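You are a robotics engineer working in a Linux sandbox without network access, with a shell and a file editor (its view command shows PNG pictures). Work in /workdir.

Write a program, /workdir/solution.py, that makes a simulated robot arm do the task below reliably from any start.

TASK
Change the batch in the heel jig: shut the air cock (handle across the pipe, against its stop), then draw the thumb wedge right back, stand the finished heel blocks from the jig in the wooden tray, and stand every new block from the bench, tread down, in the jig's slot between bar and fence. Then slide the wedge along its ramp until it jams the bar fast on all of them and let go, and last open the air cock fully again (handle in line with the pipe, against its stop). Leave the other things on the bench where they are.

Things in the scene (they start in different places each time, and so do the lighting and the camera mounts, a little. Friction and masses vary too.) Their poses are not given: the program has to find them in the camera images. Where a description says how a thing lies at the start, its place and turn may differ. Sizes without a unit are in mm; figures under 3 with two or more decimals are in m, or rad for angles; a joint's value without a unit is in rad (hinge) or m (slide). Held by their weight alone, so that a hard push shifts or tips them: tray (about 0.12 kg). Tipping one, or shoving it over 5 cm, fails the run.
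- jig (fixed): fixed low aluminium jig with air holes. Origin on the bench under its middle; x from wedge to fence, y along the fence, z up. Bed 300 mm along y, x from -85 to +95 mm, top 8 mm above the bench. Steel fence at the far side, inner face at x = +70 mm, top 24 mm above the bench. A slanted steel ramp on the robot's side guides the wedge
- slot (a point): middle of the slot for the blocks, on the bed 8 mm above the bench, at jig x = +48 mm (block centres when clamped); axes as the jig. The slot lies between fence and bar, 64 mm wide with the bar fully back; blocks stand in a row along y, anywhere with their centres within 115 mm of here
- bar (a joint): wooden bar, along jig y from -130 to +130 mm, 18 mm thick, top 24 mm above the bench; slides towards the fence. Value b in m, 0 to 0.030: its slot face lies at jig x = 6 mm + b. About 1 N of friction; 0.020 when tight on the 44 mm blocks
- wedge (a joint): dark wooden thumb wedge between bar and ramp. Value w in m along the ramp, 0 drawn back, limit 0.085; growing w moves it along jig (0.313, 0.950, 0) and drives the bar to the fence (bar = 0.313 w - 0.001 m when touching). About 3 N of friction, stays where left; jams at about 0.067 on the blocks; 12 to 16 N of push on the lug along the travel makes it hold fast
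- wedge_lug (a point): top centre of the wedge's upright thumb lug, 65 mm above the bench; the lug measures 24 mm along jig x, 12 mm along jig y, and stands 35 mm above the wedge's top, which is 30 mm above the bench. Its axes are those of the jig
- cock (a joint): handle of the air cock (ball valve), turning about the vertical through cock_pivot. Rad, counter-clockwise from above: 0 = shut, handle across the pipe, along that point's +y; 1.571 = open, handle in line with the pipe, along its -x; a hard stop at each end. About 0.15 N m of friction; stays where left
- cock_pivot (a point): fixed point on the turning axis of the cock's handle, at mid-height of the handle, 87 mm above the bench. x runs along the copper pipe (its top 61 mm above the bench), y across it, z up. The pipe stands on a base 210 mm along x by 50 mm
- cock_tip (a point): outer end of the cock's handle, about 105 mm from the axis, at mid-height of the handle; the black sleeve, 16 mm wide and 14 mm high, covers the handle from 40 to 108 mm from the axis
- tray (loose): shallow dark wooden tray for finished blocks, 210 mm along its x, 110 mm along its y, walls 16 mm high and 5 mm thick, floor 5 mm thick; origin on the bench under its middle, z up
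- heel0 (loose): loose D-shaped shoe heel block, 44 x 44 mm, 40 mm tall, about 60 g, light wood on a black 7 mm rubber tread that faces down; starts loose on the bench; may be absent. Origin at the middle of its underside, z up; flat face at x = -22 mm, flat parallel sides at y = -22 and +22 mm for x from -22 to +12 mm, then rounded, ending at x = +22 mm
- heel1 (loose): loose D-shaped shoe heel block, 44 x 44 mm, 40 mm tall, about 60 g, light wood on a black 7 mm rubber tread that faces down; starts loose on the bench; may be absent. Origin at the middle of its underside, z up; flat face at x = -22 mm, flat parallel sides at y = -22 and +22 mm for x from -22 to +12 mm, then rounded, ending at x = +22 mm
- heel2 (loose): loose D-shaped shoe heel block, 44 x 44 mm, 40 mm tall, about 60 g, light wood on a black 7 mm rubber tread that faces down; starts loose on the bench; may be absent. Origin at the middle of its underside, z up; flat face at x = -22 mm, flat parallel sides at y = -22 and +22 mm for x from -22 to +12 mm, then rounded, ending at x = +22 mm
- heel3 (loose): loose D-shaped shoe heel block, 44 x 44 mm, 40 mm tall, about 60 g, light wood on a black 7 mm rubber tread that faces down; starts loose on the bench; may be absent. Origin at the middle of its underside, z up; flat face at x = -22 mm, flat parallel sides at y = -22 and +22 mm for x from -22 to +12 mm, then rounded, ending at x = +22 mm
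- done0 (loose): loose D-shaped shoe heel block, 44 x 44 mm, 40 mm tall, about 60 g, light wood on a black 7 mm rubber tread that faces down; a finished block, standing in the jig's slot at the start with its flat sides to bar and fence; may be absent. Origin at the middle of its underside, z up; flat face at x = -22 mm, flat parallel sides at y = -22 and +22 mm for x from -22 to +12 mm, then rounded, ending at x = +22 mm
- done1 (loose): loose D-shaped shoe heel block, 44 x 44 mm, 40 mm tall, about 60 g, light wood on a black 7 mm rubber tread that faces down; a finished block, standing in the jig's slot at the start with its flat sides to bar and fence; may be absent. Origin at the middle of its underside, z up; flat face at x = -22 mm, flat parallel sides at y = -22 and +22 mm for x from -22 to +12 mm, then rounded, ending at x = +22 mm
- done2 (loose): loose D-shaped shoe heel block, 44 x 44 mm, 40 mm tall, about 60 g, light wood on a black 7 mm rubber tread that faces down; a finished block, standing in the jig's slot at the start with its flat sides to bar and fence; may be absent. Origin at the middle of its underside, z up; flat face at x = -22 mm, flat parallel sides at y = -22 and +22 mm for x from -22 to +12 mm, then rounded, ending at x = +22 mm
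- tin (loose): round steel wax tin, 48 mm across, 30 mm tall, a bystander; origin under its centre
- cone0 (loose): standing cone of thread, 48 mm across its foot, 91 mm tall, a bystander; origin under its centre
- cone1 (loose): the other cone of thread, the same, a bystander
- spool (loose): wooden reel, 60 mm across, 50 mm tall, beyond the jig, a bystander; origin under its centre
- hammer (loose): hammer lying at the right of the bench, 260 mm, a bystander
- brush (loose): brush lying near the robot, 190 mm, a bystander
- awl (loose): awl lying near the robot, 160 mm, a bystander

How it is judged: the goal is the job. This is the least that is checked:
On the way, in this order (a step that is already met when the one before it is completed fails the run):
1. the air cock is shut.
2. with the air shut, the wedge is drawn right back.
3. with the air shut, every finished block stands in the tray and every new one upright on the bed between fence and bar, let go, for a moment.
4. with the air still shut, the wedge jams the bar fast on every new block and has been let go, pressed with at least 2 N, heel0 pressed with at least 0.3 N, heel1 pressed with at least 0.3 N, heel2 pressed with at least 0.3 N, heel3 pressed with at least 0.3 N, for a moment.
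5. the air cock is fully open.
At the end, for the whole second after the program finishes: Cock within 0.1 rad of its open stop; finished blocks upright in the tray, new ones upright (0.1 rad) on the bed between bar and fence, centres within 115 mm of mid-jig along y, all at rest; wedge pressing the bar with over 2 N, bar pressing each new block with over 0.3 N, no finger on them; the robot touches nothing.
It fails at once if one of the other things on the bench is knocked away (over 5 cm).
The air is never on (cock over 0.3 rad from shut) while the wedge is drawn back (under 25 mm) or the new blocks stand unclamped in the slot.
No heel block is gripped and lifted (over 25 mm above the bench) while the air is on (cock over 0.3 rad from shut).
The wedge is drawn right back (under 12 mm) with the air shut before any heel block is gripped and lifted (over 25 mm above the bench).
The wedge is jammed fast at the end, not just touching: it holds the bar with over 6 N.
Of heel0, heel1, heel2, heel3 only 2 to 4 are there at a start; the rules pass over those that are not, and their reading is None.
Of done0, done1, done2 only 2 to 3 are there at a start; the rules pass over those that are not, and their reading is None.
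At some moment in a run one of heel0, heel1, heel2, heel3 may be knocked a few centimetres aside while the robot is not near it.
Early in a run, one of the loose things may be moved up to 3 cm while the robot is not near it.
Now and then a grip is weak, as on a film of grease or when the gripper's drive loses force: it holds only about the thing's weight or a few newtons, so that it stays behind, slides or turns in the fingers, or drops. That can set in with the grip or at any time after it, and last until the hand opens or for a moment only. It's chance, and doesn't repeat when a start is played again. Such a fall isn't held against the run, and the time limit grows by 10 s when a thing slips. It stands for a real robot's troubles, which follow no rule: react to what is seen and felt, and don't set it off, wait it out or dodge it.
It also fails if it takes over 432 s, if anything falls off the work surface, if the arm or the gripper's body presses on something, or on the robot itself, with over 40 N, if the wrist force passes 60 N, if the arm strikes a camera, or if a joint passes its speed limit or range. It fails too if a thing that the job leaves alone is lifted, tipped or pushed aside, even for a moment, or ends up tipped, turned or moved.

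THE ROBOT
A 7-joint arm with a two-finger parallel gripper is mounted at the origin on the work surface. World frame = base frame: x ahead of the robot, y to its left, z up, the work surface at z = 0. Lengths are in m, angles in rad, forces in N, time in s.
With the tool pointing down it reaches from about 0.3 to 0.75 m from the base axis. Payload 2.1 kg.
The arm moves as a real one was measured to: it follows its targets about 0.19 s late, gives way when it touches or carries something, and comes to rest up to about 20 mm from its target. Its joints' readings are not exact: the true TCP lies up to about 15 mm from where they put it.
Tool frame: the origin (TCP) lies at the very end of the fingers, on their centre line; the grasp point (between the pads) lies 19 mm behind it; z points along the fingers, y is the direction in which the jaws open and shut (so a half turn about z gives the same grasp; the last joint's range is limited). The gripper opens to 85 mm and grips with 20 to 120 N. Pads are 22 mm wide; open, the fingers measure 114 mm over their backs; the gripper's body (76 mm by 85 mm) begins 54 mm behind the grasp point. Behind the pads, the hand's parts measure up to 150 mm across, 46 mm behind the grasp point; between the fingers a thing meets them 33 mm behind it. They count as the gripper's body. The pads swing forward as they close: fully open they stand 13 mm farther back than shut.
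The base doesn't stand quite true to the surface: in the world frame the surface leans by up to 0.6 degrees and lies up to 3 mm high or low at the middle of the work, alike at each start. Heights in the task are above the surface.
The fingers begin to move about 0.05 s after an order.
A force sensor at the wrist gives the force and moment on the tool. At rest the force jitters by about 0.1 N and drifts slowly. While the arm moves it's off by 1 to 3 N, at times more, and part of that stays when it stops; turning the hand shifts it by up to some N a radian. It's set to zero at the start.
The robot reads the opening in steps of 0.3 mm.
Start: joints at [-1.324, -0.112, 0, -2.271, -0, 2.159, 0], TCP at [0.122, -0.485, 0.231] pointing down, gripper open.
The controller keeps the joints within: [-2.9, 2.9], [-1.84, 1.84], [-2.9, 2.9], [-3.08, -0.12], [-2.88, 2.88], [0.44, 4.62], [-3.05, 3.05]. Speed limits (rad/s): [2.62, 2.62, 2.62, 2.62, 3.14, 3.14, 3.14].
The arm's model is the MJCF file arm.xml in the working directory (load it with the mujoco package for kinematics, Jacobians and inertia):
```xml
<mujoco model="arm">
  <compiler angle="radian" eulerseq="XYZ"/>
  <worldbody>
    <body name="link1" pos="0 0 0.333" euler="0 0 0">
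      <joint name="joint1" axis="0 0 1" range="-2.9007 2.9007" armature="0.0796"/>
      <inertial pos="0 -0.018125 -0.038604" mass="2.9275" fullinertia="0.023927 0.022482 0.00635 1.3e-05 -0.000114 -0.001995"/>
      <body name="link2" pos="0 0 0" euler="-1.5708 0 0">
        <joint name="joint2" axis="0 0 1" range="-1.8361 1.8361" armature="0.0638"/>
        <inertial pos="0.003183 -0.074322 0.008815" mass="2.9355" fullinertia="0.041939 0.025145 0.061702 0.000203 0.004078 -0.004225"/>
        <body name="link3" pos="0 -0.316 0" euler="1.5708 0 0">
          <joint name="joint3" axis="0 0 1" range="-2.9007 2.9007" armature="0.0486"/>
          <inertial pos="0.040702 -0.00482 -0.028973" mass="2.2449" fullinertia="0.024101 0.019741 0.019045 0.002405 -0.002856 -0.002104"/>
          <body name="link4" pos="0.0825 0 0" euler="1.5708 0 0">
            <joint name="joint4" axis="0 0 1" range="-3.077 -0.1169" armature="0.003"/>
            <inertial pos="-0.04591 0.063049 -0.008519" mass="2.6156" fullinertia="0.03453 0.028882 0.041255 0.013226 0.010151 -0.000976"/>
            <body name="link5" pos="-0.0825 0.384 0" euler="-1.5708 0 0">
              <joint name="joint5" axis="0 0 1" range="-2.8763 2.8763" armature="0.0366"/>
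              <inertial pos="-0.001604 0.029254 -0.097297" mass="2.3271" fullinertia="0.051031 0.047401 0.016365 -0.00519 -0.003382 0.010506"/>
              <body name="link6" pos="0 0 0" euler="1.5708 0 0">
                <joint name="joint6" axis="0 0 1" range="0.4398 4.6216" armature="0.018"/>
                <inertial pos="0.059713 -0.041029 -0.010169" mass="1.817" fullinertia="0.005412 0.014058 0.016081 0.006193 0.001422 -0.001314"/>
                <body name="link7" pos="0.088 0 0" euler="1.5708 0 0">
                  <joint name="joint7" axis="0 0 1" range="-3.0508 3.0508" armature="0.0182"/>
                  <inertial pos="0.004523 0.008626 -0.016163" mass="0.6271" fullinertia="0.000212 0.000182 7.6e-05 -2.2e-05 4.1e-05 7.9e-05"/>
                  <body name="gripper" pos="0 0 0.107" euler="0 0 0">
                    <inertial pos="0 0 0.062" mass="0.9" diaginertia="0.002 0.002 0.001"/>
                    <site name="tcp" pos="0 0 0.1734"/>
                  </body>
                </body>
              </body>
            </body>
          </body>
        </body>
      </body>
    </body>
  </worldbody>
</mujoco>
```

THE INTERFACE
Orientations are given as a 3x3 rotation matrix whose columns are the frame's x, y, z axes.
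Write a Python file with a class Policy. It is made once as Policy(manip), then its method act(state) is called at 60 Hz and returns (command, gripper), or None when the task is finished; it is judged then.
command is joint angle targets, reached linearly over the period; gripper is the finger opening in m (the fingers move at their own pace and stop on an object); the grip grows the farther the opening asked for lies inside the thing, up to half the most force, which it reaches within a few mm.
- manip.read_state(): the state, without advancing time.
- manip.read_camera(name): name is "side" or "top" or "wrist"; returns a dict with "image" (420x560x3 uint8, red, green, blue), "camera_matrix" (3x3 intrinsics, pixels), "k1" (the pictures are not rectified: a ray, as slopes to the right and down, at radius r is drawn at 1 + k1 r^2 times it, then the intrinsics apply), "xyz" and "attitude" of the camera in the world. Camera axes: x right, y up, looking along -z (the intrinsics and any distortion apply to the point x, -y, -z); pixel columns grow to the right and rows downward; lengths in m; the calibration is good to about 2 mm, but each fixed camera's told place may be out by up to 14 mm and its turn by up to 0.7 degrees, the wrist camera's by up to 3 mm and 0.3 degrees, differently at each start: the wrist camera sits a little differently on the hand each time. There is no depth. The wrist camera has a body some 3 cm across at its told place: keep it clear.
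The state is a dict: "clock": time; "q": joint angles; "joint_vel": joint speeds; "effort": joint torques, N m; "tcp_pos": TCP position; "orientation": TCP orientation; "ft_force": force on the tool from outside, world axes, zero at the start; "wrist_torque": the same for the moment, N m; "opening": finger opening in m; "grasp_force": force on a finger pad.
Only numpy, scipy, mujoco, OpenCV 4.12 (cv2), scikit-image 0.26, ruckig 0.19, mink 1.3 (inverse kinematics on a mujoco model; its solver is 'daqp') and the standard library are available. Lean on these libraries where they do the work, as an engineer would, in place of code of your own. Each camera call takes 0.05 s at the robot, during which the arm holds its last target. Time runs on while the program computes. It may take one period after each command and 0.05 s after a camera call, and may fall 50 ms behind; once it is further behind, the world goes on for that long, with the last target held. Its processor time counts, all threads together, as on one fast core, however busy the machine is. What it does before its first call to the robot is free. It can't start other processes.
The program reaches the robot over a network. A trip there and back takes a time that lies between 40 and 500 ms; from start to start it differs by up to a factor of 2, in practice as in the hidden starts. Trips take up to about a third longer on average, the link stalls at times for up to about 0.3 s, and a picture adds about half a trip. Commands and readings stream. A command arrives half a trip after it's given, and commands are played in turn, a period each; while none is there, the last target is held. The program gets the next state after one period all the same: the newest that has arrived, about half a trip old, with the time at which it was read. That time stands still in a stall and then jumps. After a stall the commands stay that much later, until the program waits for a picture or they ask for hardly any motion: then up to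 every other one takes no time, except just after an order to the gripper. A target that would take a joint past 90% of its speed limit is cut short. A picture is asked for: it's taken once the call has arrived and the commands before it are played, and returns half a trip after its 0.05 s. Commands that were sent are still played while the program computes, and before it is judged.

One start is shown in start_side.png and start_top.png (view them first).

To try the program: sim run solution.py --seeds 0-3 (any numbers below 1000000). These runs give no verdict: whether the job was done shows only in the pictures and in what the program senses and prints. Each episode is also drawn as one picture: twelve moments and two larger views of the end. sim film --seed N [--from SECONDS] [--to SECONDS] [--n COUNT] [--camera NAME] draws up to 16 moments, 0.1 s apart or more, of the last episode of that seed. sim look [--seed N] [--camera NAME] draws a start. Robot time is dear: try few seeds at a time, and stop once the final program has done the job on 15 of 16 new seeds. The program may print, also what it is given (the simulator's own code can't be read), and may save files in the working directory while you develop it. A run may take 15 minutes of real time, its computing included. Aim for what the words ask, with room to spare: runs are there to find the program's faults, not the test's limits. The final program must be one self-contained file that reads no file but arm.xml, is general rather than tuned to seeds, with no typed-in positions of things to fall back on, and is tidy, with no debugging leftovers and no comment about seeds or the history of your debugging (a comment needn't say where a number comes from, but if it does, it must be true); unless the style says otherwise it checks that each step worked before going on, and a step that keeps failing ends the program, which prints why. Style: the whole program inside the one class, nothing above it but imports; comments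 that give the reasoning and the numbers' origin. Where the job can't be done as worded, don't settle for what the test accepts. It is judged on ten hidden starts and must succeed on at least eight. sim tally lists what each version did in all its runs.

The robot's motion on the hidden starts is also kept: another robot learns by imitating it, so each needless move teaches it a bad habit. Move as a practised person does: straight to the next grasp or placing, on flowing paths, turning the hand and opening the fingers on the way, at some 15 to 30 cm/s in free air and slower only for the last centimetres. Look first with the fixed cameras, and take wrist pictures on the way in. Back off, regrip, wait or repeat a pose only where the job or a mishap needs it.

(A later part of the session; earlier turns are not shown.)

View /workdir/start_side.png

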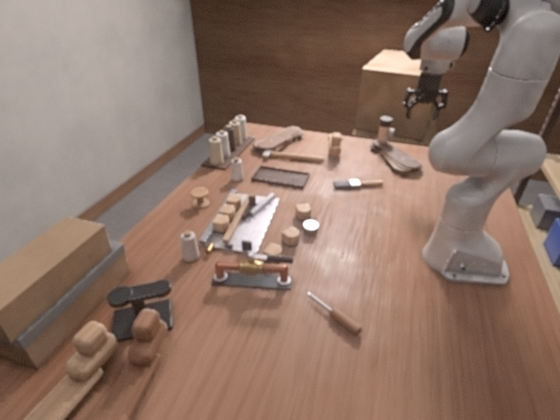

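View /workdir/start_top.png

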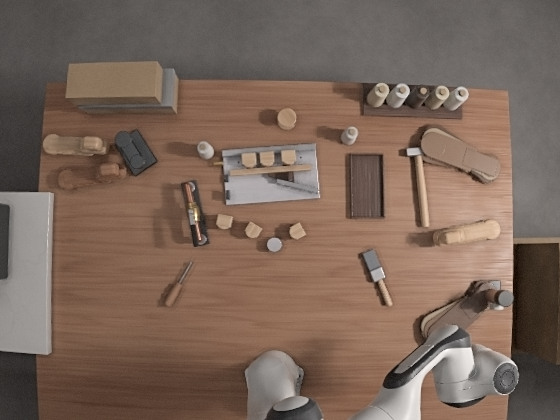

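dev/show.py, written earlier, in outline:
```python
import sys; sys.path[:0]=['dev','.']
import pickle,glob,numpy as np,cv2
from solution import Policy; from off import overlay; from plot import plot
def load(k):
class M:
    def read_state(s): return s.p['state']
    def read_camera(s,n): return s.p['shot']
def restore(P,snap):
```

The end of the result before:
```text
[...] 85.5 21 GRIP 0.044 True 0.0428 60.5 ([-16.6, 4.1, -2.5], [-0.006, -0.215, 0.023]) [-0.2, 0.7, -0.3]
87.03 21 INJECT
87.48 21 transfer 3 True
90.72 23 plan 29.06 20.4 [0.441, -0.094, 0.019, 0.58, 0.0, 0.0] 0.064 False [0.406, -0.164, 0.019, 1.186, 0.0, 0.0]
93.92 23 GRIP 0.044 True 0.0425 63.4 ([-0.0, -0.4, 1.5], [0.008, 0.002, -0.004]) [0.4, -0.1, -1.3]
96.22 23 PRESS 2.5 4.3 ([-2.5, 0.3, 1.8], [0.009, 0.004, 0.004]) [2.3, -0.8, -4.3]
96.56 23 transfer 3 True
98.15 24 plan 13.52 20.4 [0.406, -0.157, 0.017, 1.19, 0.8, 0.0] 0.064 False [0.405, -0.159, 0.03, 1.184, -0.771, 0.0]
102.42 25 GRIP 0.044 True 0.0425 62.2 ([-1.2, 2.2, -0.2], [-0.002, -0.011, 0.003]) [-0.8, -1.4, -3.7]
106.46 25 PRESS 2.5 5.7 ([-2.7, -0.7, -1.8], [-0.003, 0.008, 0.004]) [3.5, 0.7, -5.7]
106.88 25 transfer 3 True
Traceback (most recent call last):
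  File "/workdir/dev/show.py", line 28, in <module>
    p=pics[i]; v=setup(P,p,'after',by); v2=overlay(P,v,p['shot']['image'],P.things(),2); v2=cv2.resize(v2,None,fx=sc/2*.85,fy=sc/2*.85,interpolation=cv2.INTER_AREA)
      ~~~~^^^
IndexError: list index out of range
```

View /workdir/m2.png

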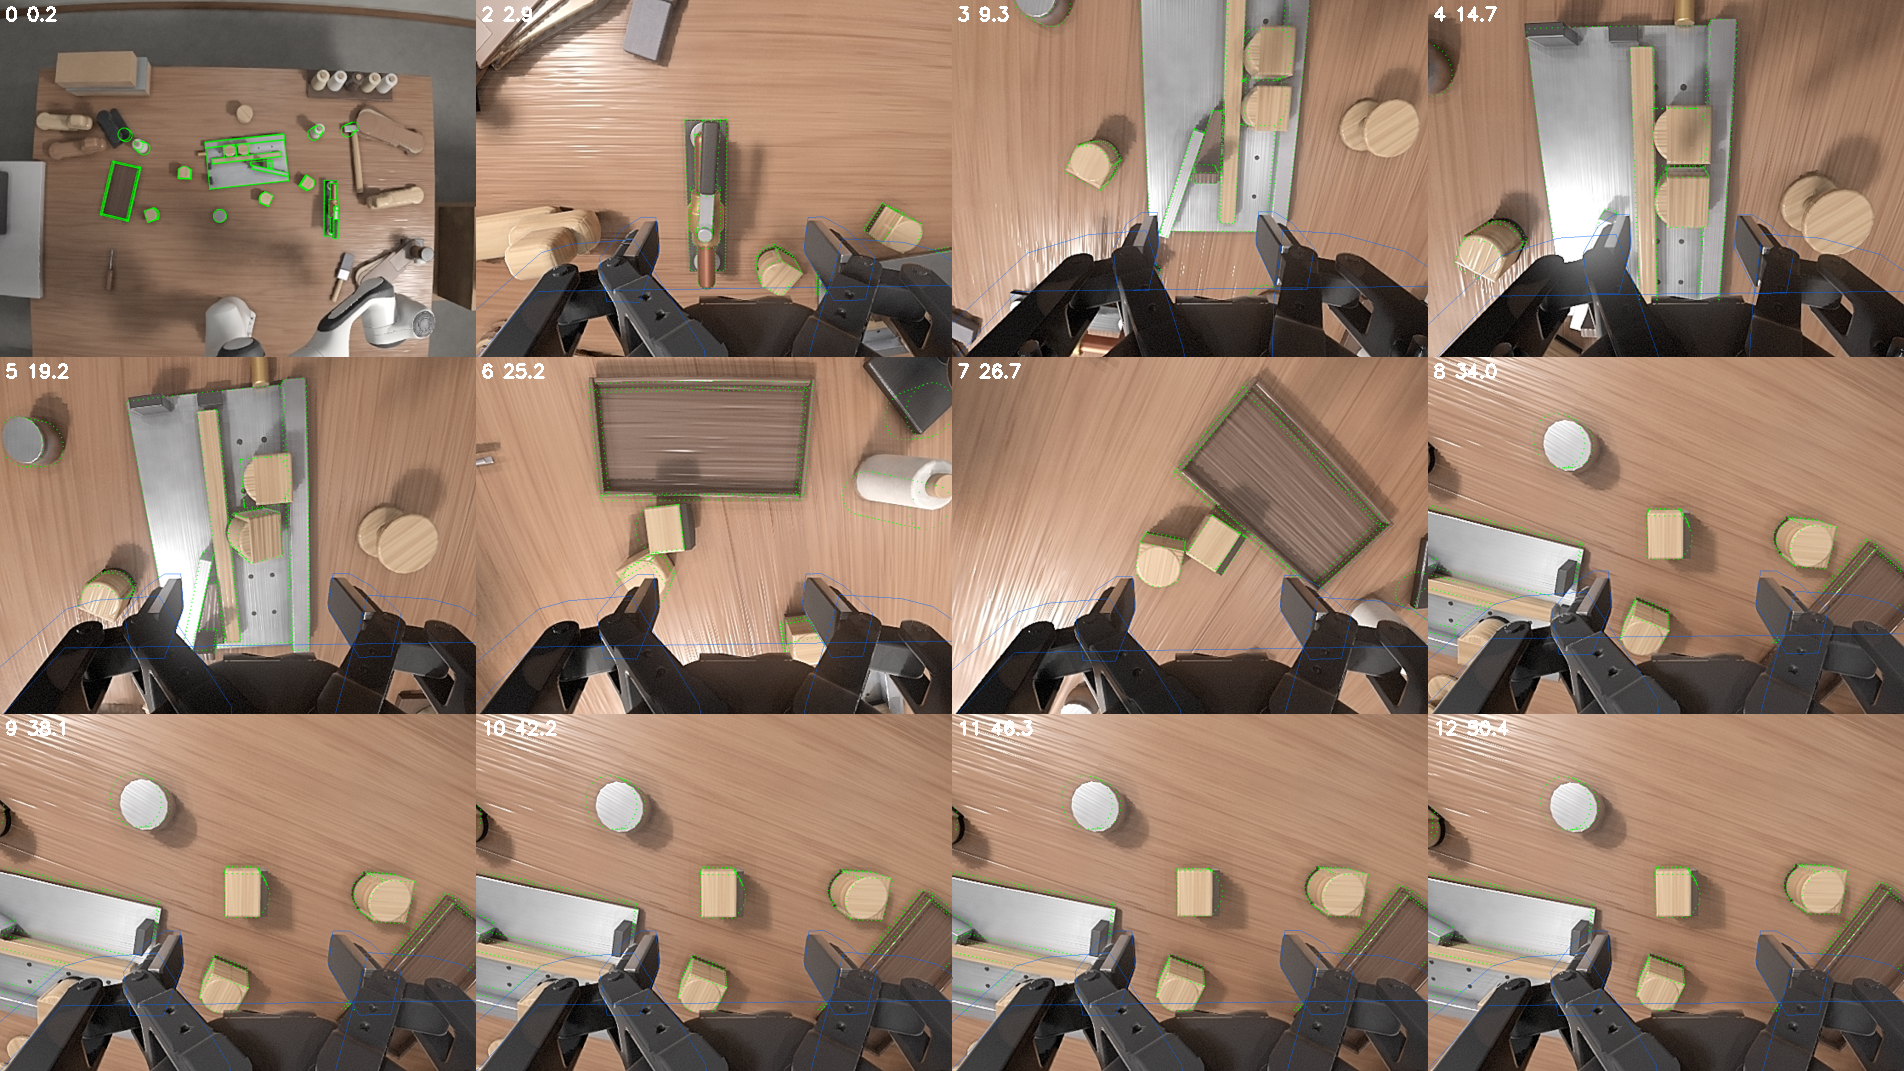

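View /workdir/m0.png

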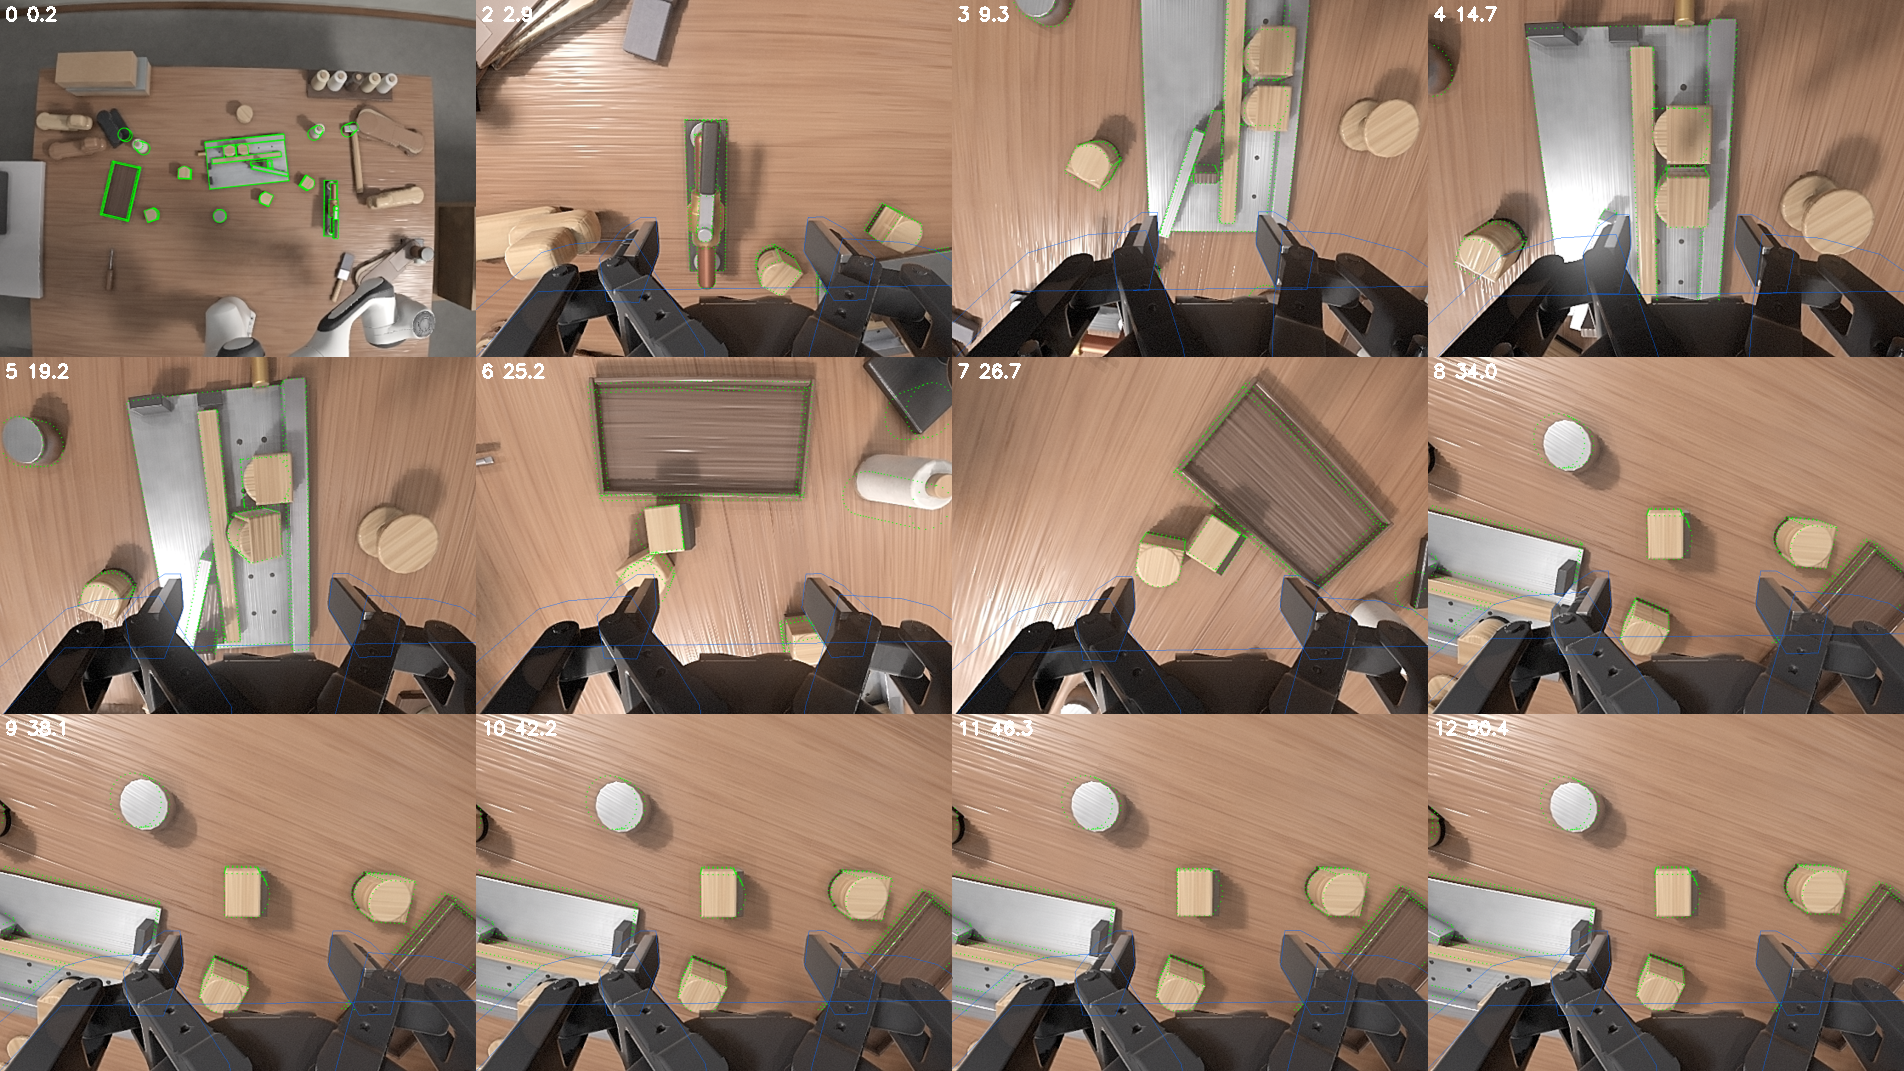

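```bash
cd /workdir && sim film --seed 15 --from 33.5 --to 39.4 --n 16; python dev/show.py 258239 e | cut -c1-170 | tail -9; python - <<'E'
import sys; sys.path[:0]=['dev','.']
from show import *
log,pics,ev,by=load('258088'); np.set_printoptions(precision=2,suppress=True,linewidth=200)
for l in log[::25]:
    if 59<l[0]['clock']<75: print(round(l[0]['clock'],1),l[3][:6],l[4],l[0]['ft_force'])
E
python dev/show.py 258069 e | head -12| cut -c1-170
```

```text
picture: /workdir/pics/part_7_15.png
20.43 4 transfer 1 True
24.06 6 plan 0.28 13.0 [0.561, 0.003, 0.027, -1.255, 0.0, 0.063] 0.064 True [0.412, 0.438, 0.032, -1.402, 0.12, 0.0]
26.71 6 GRIP 0.044 False 0.039 60.3 ([-0.2, -1.1, 1.2], [0.001, -0.003, -0.0]) [0.6, 0.0, -0.9]
26.77 6 transfer 1 True
28.31 7 plan 16.54 4.9 [0.553, -0.006, 0.024, -0.002, -0.752, 0.43] 0.064 False [0.455, 0.07, 0.033, -1.43, 0.8, 0.0]
32.69 8 GRIP 0.044 True 0.0447 58.8 ([-2.7, 2.8, 3.7], [-0.003, -0.002, 0.008]) [4.2, -2.3, -4.1]
34.61 8 INJECT
35.29 8 transfer 1 True
37.54 9 plan 0.22 13.0 [0.472, 0.016, 0.024, -1.2, 0.0, 0.0] 0.064 True [0.412, 0.437, 0.03, -1.402, 0.0, 0.0]
59.1 [ 0.43 -0.2   0.24 -1.51  0.    0.  ] [-0.43 -0.2   0.   -2.35  0.    2.15  1.08] [0.37 0.8  0.09]
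59.5 [ 0.47 -0.13  0.16 -1.04  0.    0.  ] [-0.28 -0.04  0.   -2.4   0.    2.36  0.76] [ 0.53 -0.38  1.47]
60.9 [ 0.48 -0.11  0.13 -0.88 -0.   -0.  ] [-0.23  0.03  0.   -2.4  -0.    2.42  0.65] [ 0.04 -1.31  0.  ]
61.3 [ 0.47 -0.11  0.12 -0.63 -0.22 -0.04] [-0.21 -0.05  0.   -2.6  -0.29  2.71  0.68] [ 0.17 -1.75  0.43]
61.7 [ 0.46 -0.11  0.11 -0.25 -0.55 -0.09] [-0.4  -0.01  0.   -2.6  -2.04  3.13  1.91] [-1.1  -0.93  0.97]
62.1 [ 0.45 -0.11  0.09  0.03 -0.79 -0.13] [ 1.09 -0.48 -1.59 -2.71 -2.83  2.8   2.14] [-1.37 -2.23 -0.95]
63.2 [ 0.45 -0.11  0.08  0.03 -0.8  -0.13] [ 1.15 -0.56 -1.69 -2.72 -2.83  2.75  2.06] [-1.55 -2.02 -1.89]
63.6 [ 0.46 -0.11  0.04  0.03 -0.8  -0.13] [ 1.27 -0.83 -1.91 -2.7  -2.81  2.58  1.79] [-1.27 -4.08 -1.14]
64.0 [ 0.48 -0.11  0.02  0.03 -0.8  -0.13] [ 1.26 -1.07 -1.98 -2.65 -2.76  2.49  1.53] [-4.1  -2.4  -5.12]
64.4 [ 0.48 -0.11  0.02  0.03 -0.8  -0.13] [ 1.26 -1.07 -1.98 -2.65 -2.76  2.49  1.52] [-1.3  -2.57 -2.16]
64.8 [ 0.48 -0.11  0.02  0.03 -0.8  -0.13] [ 1.25 -1.06 -1.97 -2.66 -2.76  2.49  1.53] [-3.3  -2.49  1.09]
65.3 [ 0.45 -0.11  0.07  0.03 -0.8  -0.13] [ 1.21 -0.63 -1.77 -2.73 -2.83  2.68  1.99] [-3.33 -2.69  0.99]
65.7 [ 0.44 -0.11  0.12  0.14 -0.63 -0.12] [ 1.   -0.26 -1.45 -2.56 -2.83  3.17  2.2 ] [-0.64 -5.95 -4.43]
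66.1 [ 0.43 -0.13  0.12  0.36 -0.3  -0.09] [ 2.4  -0.16 -2.85 -2.26 -2.83  3.61  2.07] [-1.69 -5.07 -1.85]
66.5 [ 0.43 -0.15  0.12  0.57  0.03 -0.07] [ 2.32 -0.18 -2.85 -2.25 -2.83  3.7   1.77] [-0.19 -4.09 -1.34]
66.9 [ 0.42 -0.16  0.12  0.76  0.27 -0.04] [ 2.29 -0.11 -2.85 -2.33 -2.83  3.66  1.52] [ 3.32 -5.42 -0.45]
67.4 [ 0.43 -0.13  0.13  0.78  0.02 -0.  ] [ 2.37 -0.2  -2.85 -2.19 -2.83  3.79  1.63] [ 1.75 -3.55 -0.83]
68.7 [ 0.42 -0.13  0.13  0.69  0.    0.  ] [ 2.35 -0.19 -2.85 -2.21 -2.83  3.79  1.7 ] [ 2.91 -4.5  -0.76]
69.1 [ 0.34 -0.17  0.13  0.09  0.    0.  ] [ 2.19 -0.06 -2.85 -2.38 -2.83  3.77  2.14] [ 3.1  -3.13  0.01]
70.4 [ 0.34 -0.17  0.12  0.13  0.    0.  ] [ 2.19 -0.08 -2.85 -2.39 -2.83  3.73  2.09] [ 0.94 -3.63 -0.7 ]
70.8 [ 0.34 -0.17  0.06  0.38  0.    0.  ] [ 2.19 -0.21 -2.85 -2.41 -2.83  3.59  1.81] [ 0.87 -3.18 -0.31]
71.2 [ 0.34 -0.17  0.02  0.44  0.    0.  ] [ 2.18 -0.3  -2.85 -2.41 -2.83  3.49  1.73] [ 1.99 -3.29  0.02]
71.6 [ 0.34 -0.17  0.02  0.44  0.    0.  ] [ 2.18 -0.31 -2.85 -2.41 -2.83  3.48  1.72] [ 0.5  -5.21 10.09]
72.1 [ 0.34 -0.17  0.02  0.44  0.    0.  ] [ 2.18 -0.31 -2.85 -2.41 -2.83  3.48  1.72] [-2.74 -4.74 27.73]
72.5 [ 0.34 -0.17  0.02  0.44  0.    0.  ] [ 2.18 -0.31 -2.85 -2.41 -2.83  3.48  1.72] [-1.1  -4.95 17.93]
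72.8 [ 0.34 -0.17  0.02  0.44  0.    0.  ] [ 2.18 -0.3  -2.85 -2.41 -2.83  3.49  1.73] [-1.03 -4.86 18.04]
73.3 [ 0.34 -0.17  0.1   0.44  0.    0.  ] [ 2.19 -0.11 -2.85 -2.4  -2.83  3.69  1.77] [ 2.56 -5.27  5.08]
74.9 [ 0.34 -0.17  0.13  0.44  0.    0.  ] [ 2.18 -0.05 -2.85 -2.39 -2.83  3.77  1.79] [ 2.04 -4.09 -0.6 ]
7.49 2 GRIP 0.016 True 0.0148 59.7 ([-0.4, 0.0, 0.5], [-0.001, 0.0, 0.003]) [-0.2, 1.2, -4.0]
9.78 2 PRESS 6 9.8 ([-2.9, -6.4, 1.8], [0.007, -0.004, -0.01]) [7.5, 7.2, -1.9]
15.11 3 GRIP 0.024 True 0.0221 58.8 ([-5.4, 1.1, 0.0], [-0.001, 0.001, -0.013]) [2.3, 0.4, 3.3]
16.9 3 PRESS 8 12.5 ([-1.2, 12.0, -0.5], [0.0, 0.007, -0.007]) [-2.8, -12.4, -0.4]
17.29 3 WEDGE [12.5257, 0.0108]
20.61 4 GRIP 0.024 True 0.0226 59.3 ([-1.3, 1.1, 0.6], [-0.001, 0.003, -0.003]) [2.0, 0.4, -1.2]
21.44 4 PRESS 8 6.5 ([-1.5, 0.3, 0.5], [-0.002, 0.003, -0.003]) [0.8, -7.3, -3.9]
21.88 4 WEDGE [6.4974, -0.0003]
21.88 4 plan 0.54 5.7 [0.695, -0.054, 0.032, -1.627, 0.0, 0.0] 0.064 True [0.375, -0.402, 0.029, -1.464, -0.0, 0.0]
21.88 4 transfer 1 False
23.34 5 plan 0.08 7.6 [0.695, -0.058, 0.033, -1.62, 0.0, -0.0] 0.064 True [0.375, -0.402, 0.029, -1.464, -0.0, 0.0]
25.02 5 GRIP 0.044 True 0.0425 61.8 ([-0.5, 1.4, 0.7], [-0.001, 0.005, -0.002]) [4.4, -1.3, -1.7]
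```

View /workdir/pics/part_7_15.png

```bash
cd /workdir && python dev/show.py 258239 p 5 6 7 8 9; cp m0.png m2.png;  python dev/show.py 258069 p 3 4; python - <<'E'
import sys; sys.path[:0]=['dev','.']
from show import *
log,pics,ev,by=load('258239'); np.set_printoptions(precision=2,suppress=True,linewidth=200)
for l in log[::20]:
    if 28<l[0]['clock']<75: print(round(l[0]['clock'],1),l[3][:6],l[4],l[0]['ft_force'])
E
python dev/show.py 258069 ef | head -12| cut -c1-170
```

View /workdir/m2.png

View /workdir/m0.png

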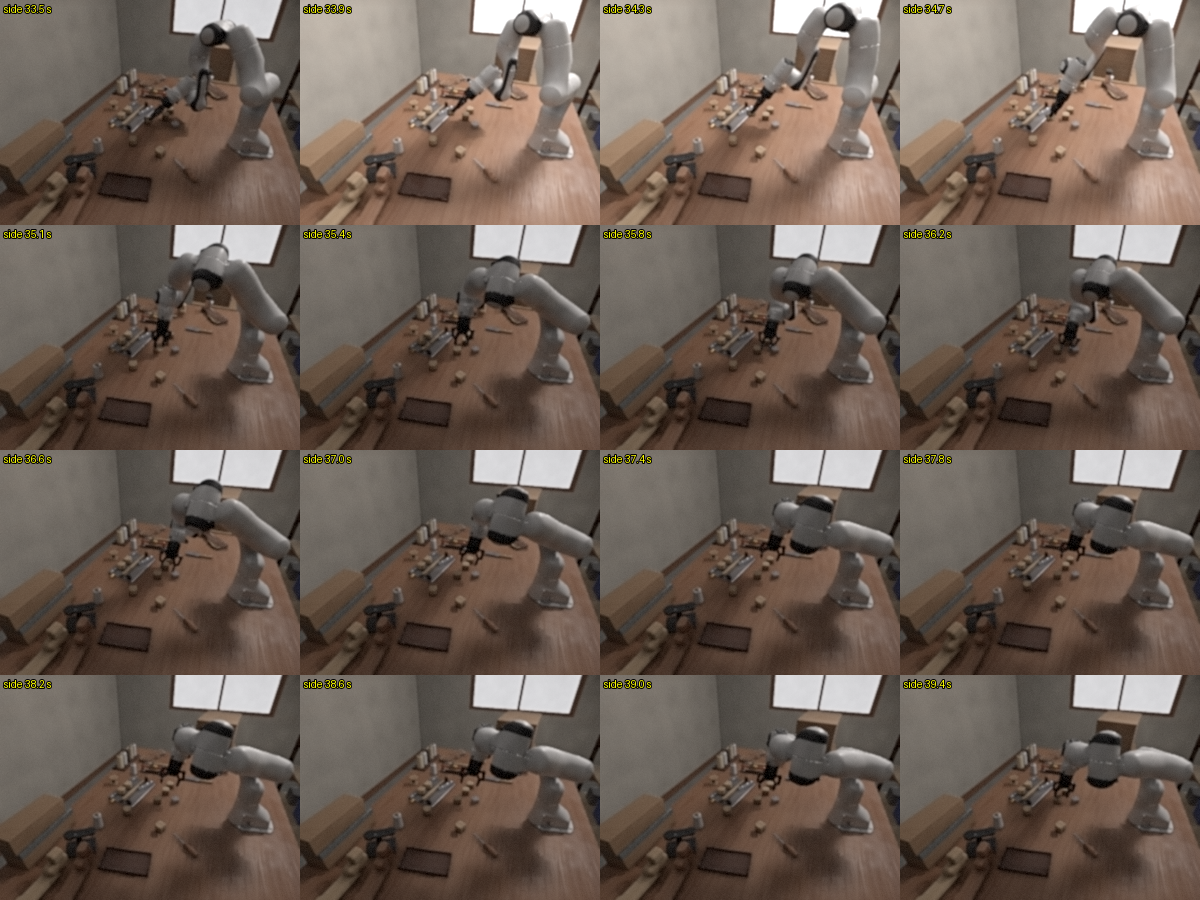

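```text
29.2 [ 0.56 -0.    0.13 -1.14 -0.07  0.04] [ 0.01  0.16 -0.   -2.24 -0.08  2.46  1.21] [-0.31  0.03  0.1 ]
29.5 [ 0.55 -0.01  0.12 -0.71 -0.33  0.19] [-0.04  0.07 -0.   -2.56 -0.33  2.99  0.95] [ 0.92 -0.88  1.28]
29.9 [ 0.53 -0.02  0.1  -0.26 -0.6   0.34] [-0.36  0.24 -0.   -2.64 -0.95  3.64  0.79] [-0.31  0.51 -0.33]
30.2 [ 0.52 -0.02  0.09 -0.01 -0.75  0.43] [-0.54  0.46 -0.   -2.49 -1.3   3.92  0.66] [-4.83 -1.54 -2.26]
31.1 [ 0.52 -0.02  0.09 -0.   -0.75  0.43] [-0.54  0.49 -0.   -2.49 -1.27  3.93  0.63] [-2.55 -0.44 -0.49]
31.4 [ 0.53 -0.02  0.05 -0.   -0.75  0.43] [-0.51  0.6   0.   -2.47 -1.17  3.95  0.52] [-2.94 -0.99 -0.3 ]
31.8 [ 0.55 -0.01  0.03 -0.   -0.75  0.43] [-0.46  0.67  0.   -2.41 -1.1   3.96  0.49] [-2.44 -0.1  -1.47]
32.1 [ 0.55 -0.01  0.03 -0.   -0.75  0.43] [-0.45  0.68  0.   -2.4  -1.09  3.96  0.49] [-2.45 -0.61  0.05]
32.5 [ 0.55 -0.01  0.03 -0.   -0.75  0.43] [-0.45  0.68  0.   -2.4  -1.09  3.96  0.49] [-2.86 -0.98 -1.25]
32.8 [ 0.55 -0.01  0.03 -0.   -0.75  0.43] [-0.45  0.68 -0.   -2.4  -1.09  3.96  0.49] [-6.69 -0.64  2.68]
33.1 [ 0.53 -0.02  0.05 -0.   -0.75  0.43] [-0.51  0.59 -0.   -2.47 -1.17  3.95  0.53] [-6.7  -0.27  2.71]
33.5 [ 0.52 -0.02  0.1  -0.1  -0.65  0.4 ] [-0.49  0.36  0.   -2.56 -1.25  3.79  0.79] [-2.4   0.31 -2.29]
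33.8 [ 0.51 -0.    0.09 -0.34 -0.38  0.33] [-0.3   0.25 -0.03 -2.36 -1.99  3.5   2.02] [-4.64 -2.2  -1.81]
34.1 [ 0.5   0.01  0.09 -0.59 -0.11  0.25] [ 0.32  0.4  -0.54 -2.06 -2.44  3.78  3.  ] [-3.61  0.17 -1.33]
34.5 [ 0.48  0.03  0.09 -0.84  0.16  0.18] [ 0.77  0.95 -1.21 -1.94 -1.92  4.39  3.  ] [-4.68  0.06 -0.58]
34.8 [ 0.47  0.05  0.09 -1.09  0.43  0.1 ] [ 0.67  1.01 -1.16 -2.03 -1.79  4.57  3.  ] [-1.5   0.03  0.13]
35.1 [ 0.46  0.06  0.09 -1.33  0.7   0.03] [ 0.42  0.91 -0.9  -2.13 -1.76  4.57  3.  ] [0.42 2.77 2.01]
35.5 [ 0.46  0.07  0.07 -1.43  0.79  0.  ] [ 0.3   0.93 -0.77 -2.14 -1.72  4.57  3.  ] [1.17 2.18 1.61]
35.8 [ 0.46  0.06  0.09 -1.43  0.61  0.  ] [ 0.53  0.93 -1.02 -2.22 -1.69  4.57  3.  ] [-1.47 -1.31  0.58]
36.1 [ 0.46  0.04  0.11 -1.43  0.34  0.  ] [ 0.8   1.03 -1.32 -2.31 -1.65  4.57  3.  ] [ 0.38 -0.7  -0.26]
36.4 [ 0.46  0.02  0.13 -1.43  0.08  0.  ] [ 0.99  1.18 -1.56 -2.37 -1.63  4.57  3.  ] [-0.24 -0.56  2.16]
38.1 [ 0.46  0.02  0.13 -1.43  0.    0.  ] [ 1.03  1.24 -1.62 -2.39 -1.63  4.57  3.  ] [-0.06 -0.03  0.58]
38.4 [ 0.47  0.02  0.11 -1.37  0.    0.  ] [ 1.02  1.27 -1.58 -2.35 -1.61  4.57  3.  ] [-0.09  0.06  0.47]
1.37 1 fit 0 2 0.46 [121.7, -486.3, 231.4] -1.324 -1.0 []
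5.49 2 fit 1 6 0.7 [471.9, 428.2, -0.0] 0.434 1.0 [1.5671]
7.49 2 GRIP 0.016 True 0.0148 59.7 ([-0.4, 0.0, 0.5], [-0.001, 0.0, 0.003]) [-0.2, 1.2, -4.0]
9.78 2 PRESS 6 9.8 ([-2.9, -6.4, 1.8], [0.007, -0.004, -0.01]) [7.5, 7.2, -1.9]
13.33 3 fit 2 6 0.68 [652.3, 6.5, 3.5] -0.056 1.0 [0.0182, 0.0595]
13.33 3 fit 1 2 0.32 [652.2, 6.5, 3.5] -0.056 1.0 [0.049]
13.33 3 fit 1 2 0.26 [652.2, 6.5, 3.5] -0.056 1.0 [0.053]
13.33 3 fit 1 2 0.46 [652.2, 6.6, 3.5] -0.056 1.0 [0.0575]
13.33 3 fit 1 2 0.47 [652.2, 6.5, 3.5] -0.056 1.0 [0.0595]
13.33 3 fit 1 2 0.39 [652.1, 6.5, 3.5] -0.056 1.0 [0.0613]
13.33 3 fit 1 2 0.37 [652.0, 6.5, 3.5] -0.056 1.0 [0.063]
13.33 3 fit 1 2 0.32 [652.3, 6.5, 3.5] -0.056 1.0 [0.0692]
Traceback (most recent call last):
  File "/workdir/dev/show.py", line 24, in <module>
    if 'f' in mode or e[2]!='fit': print(*e)
                                   ~~~~~^^^^
BrokenPipeError: [Errno 32] Broken pipe
```

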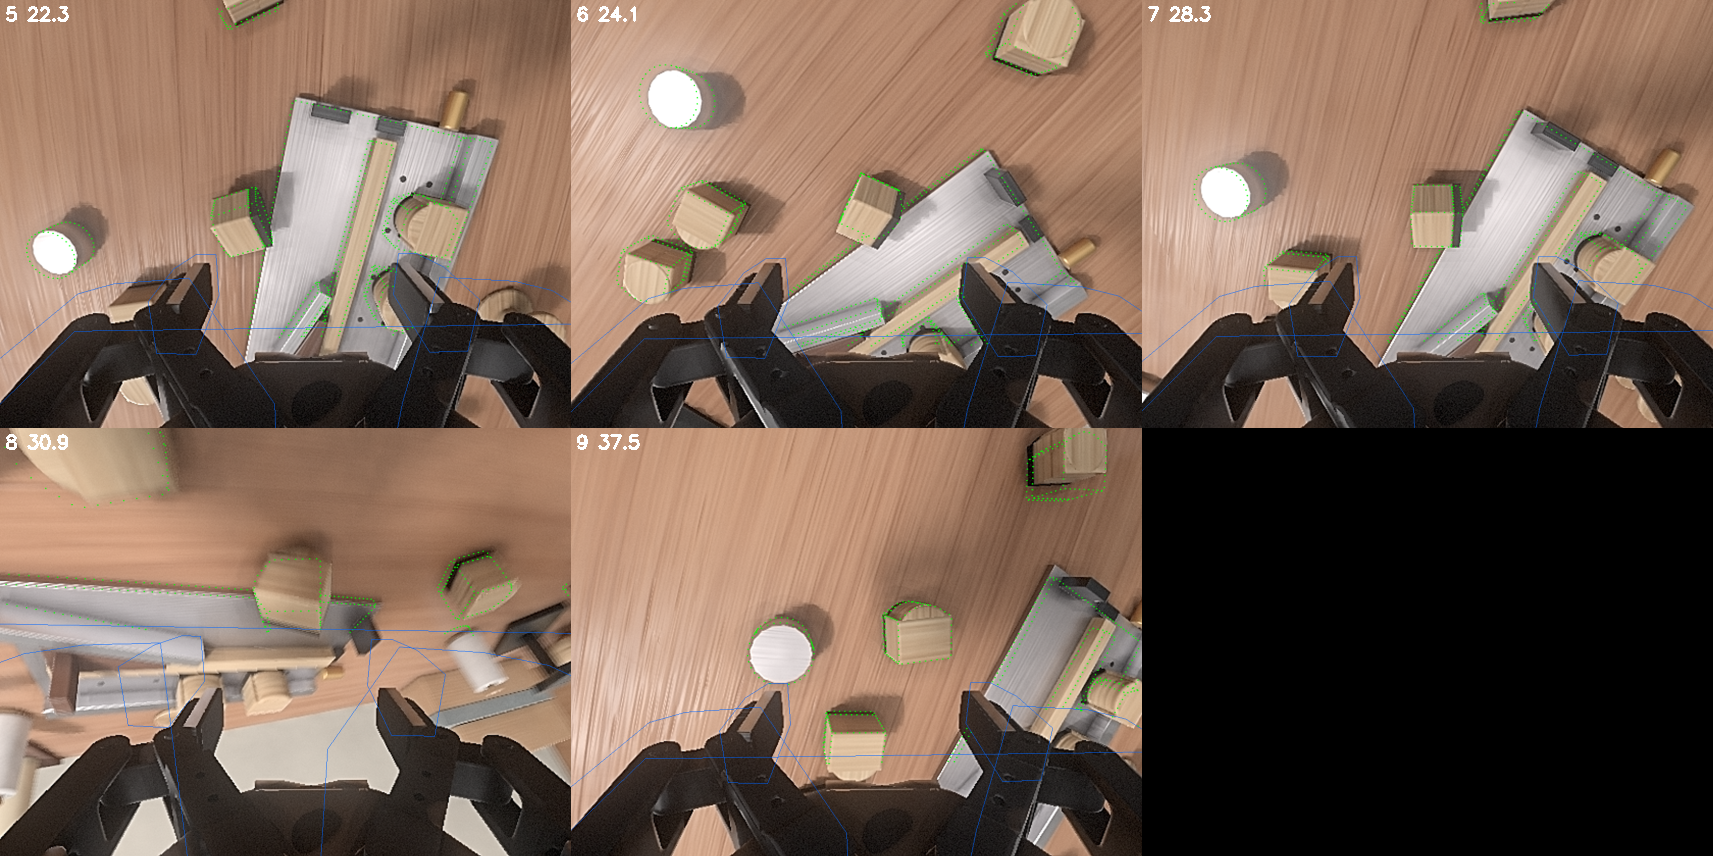

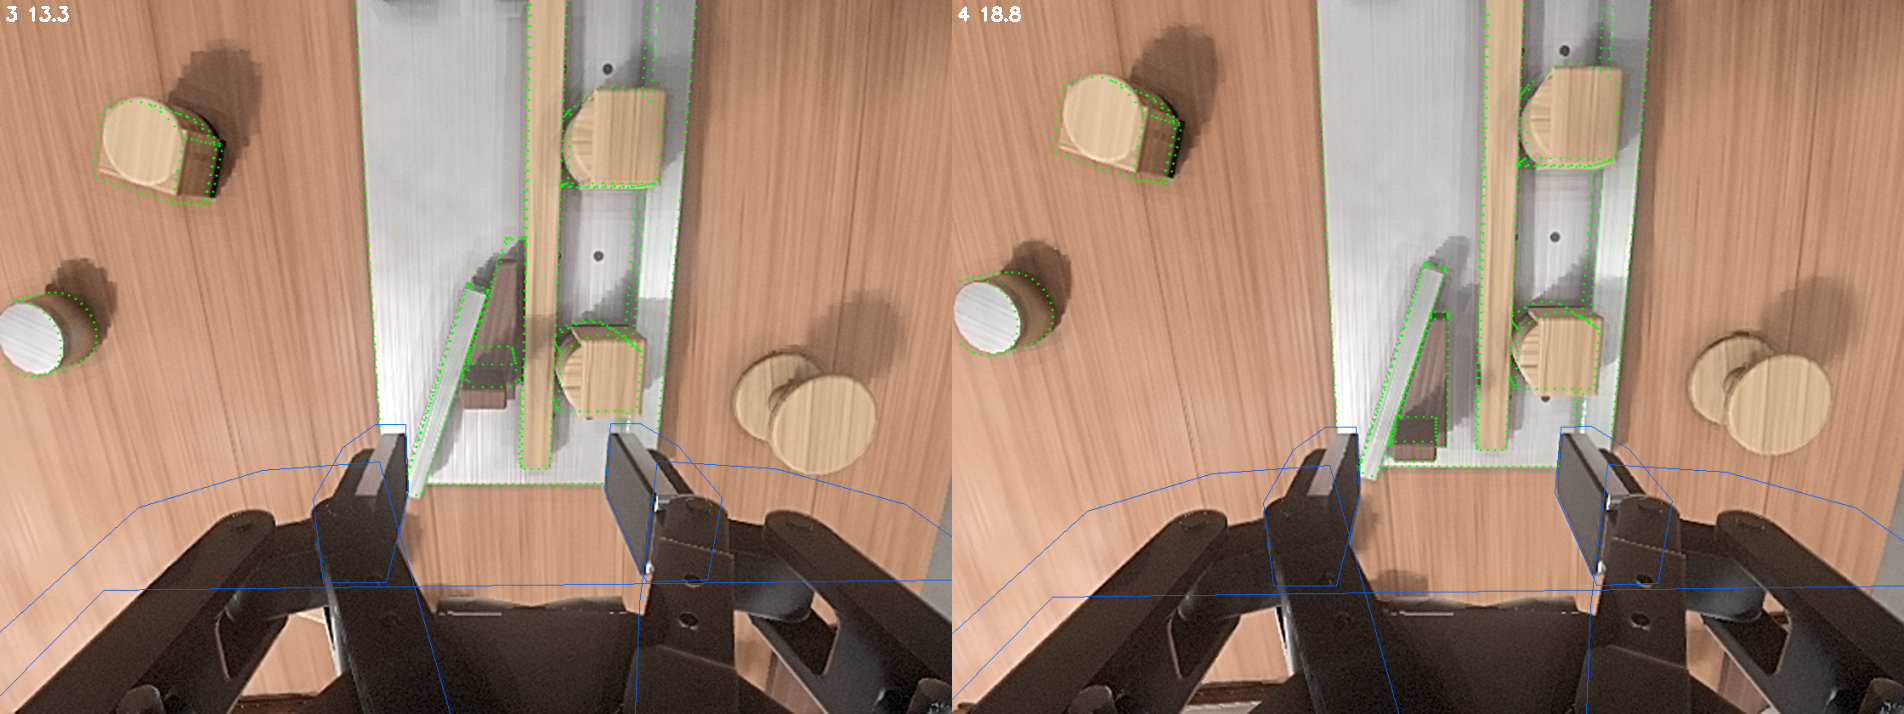

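```bash
cd /workdir && cat > dev/t8.py <<'E'
import sys; sys.path[:0]=['dev','.']
from show import *; import glob
P=Policy(M()); out=[]
for r in ['241112','244807','244829','244835','244863','249357','249417','254013','254084','258069','258239']:
    log,pics,ev,by=load(r); p=pics[3]; v=setup(P,p,'after',by)
    c=P.project(v,P.apply(P.jig.pose,P.LUG+P.TRAVEL*.054)).astype(int); s=np.s_[c[1]-125:c[1]+45,c[0]-40:c[0]+40]
    g=lambda a:cv2.cvtColor(np.uint8(np.clip(a[s],0,1)*255),cv2.COLOR_GRAY2BGR)
    brown = np.clip(0.5 - v.light / 0.3, 0, 1) * np.clip((v.warmth - 0.15) / 0.2, 0, 1)
    out.append(cv2.resize(np.vstack([p['shot']['image'][s][...,::-1],g(v.warmth),g(brown)]),None,fx=2.2,fy=2.2))
    bed=P.sample(v.warmth,P.project(v,P.apply(P.jig.pose,[[[x,y,.008] for x in(-.075,-.06,-.045,-.03) for y in np.arange(0,.1,.01)]])))
    w=P.sample(v.warmth,P.project(v,P.apply(P.jig.pose,[[[x,y,.03]+P.TRAVEL*.052 for x in(-.02,-.025) for y in np.arange(-.1,-.07,.005)]])))
    print(r,'bed',np.quantile(bed,[.05,.5,.95]).round(2),'wedge',np.quantile(w,[.05,.5,.95]).round(2))
cv2.imwrite('m0.png',np.hstack(out))
E
python dev/t8.py
```

View /workdir/m0.png

```text
241112 bed [0.07 0.08 0.08] wedge [0.68 0.69 0.74]
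244807 bed [0.05 0.06 0.06] wedge [0.52 0.62 0.73]
244829 bed [-0.06 -0.06 -0.05] wedge [0.54 0.64 0.72]
244835 bed [0.11 0.12 0.14] wedge [0.54 0.59 0.68]
244863 bed [0.08 0.08 0.09] wedge [0.66 0.74 0.84]
249357 bed [0.04 0.04 0.05] wedge [0.61 0.63 0.66]
249417 bed [0.05 0.05 0.06] wedge [0.68 0.7  0.77]
254013 bed [0.01 0.01 0.02] wedge [0.38 0.47 0.56]
254084 bed [0.03 0.03 0.04] wedge [0.53 0.61 0.68]
258069 bed [0.03 0.04 0.04] wedge [0.46 0.56 0.6 ]
258239 bed [0.07 0.07 0.08] wedge [0.42 0.52 0.59]
```

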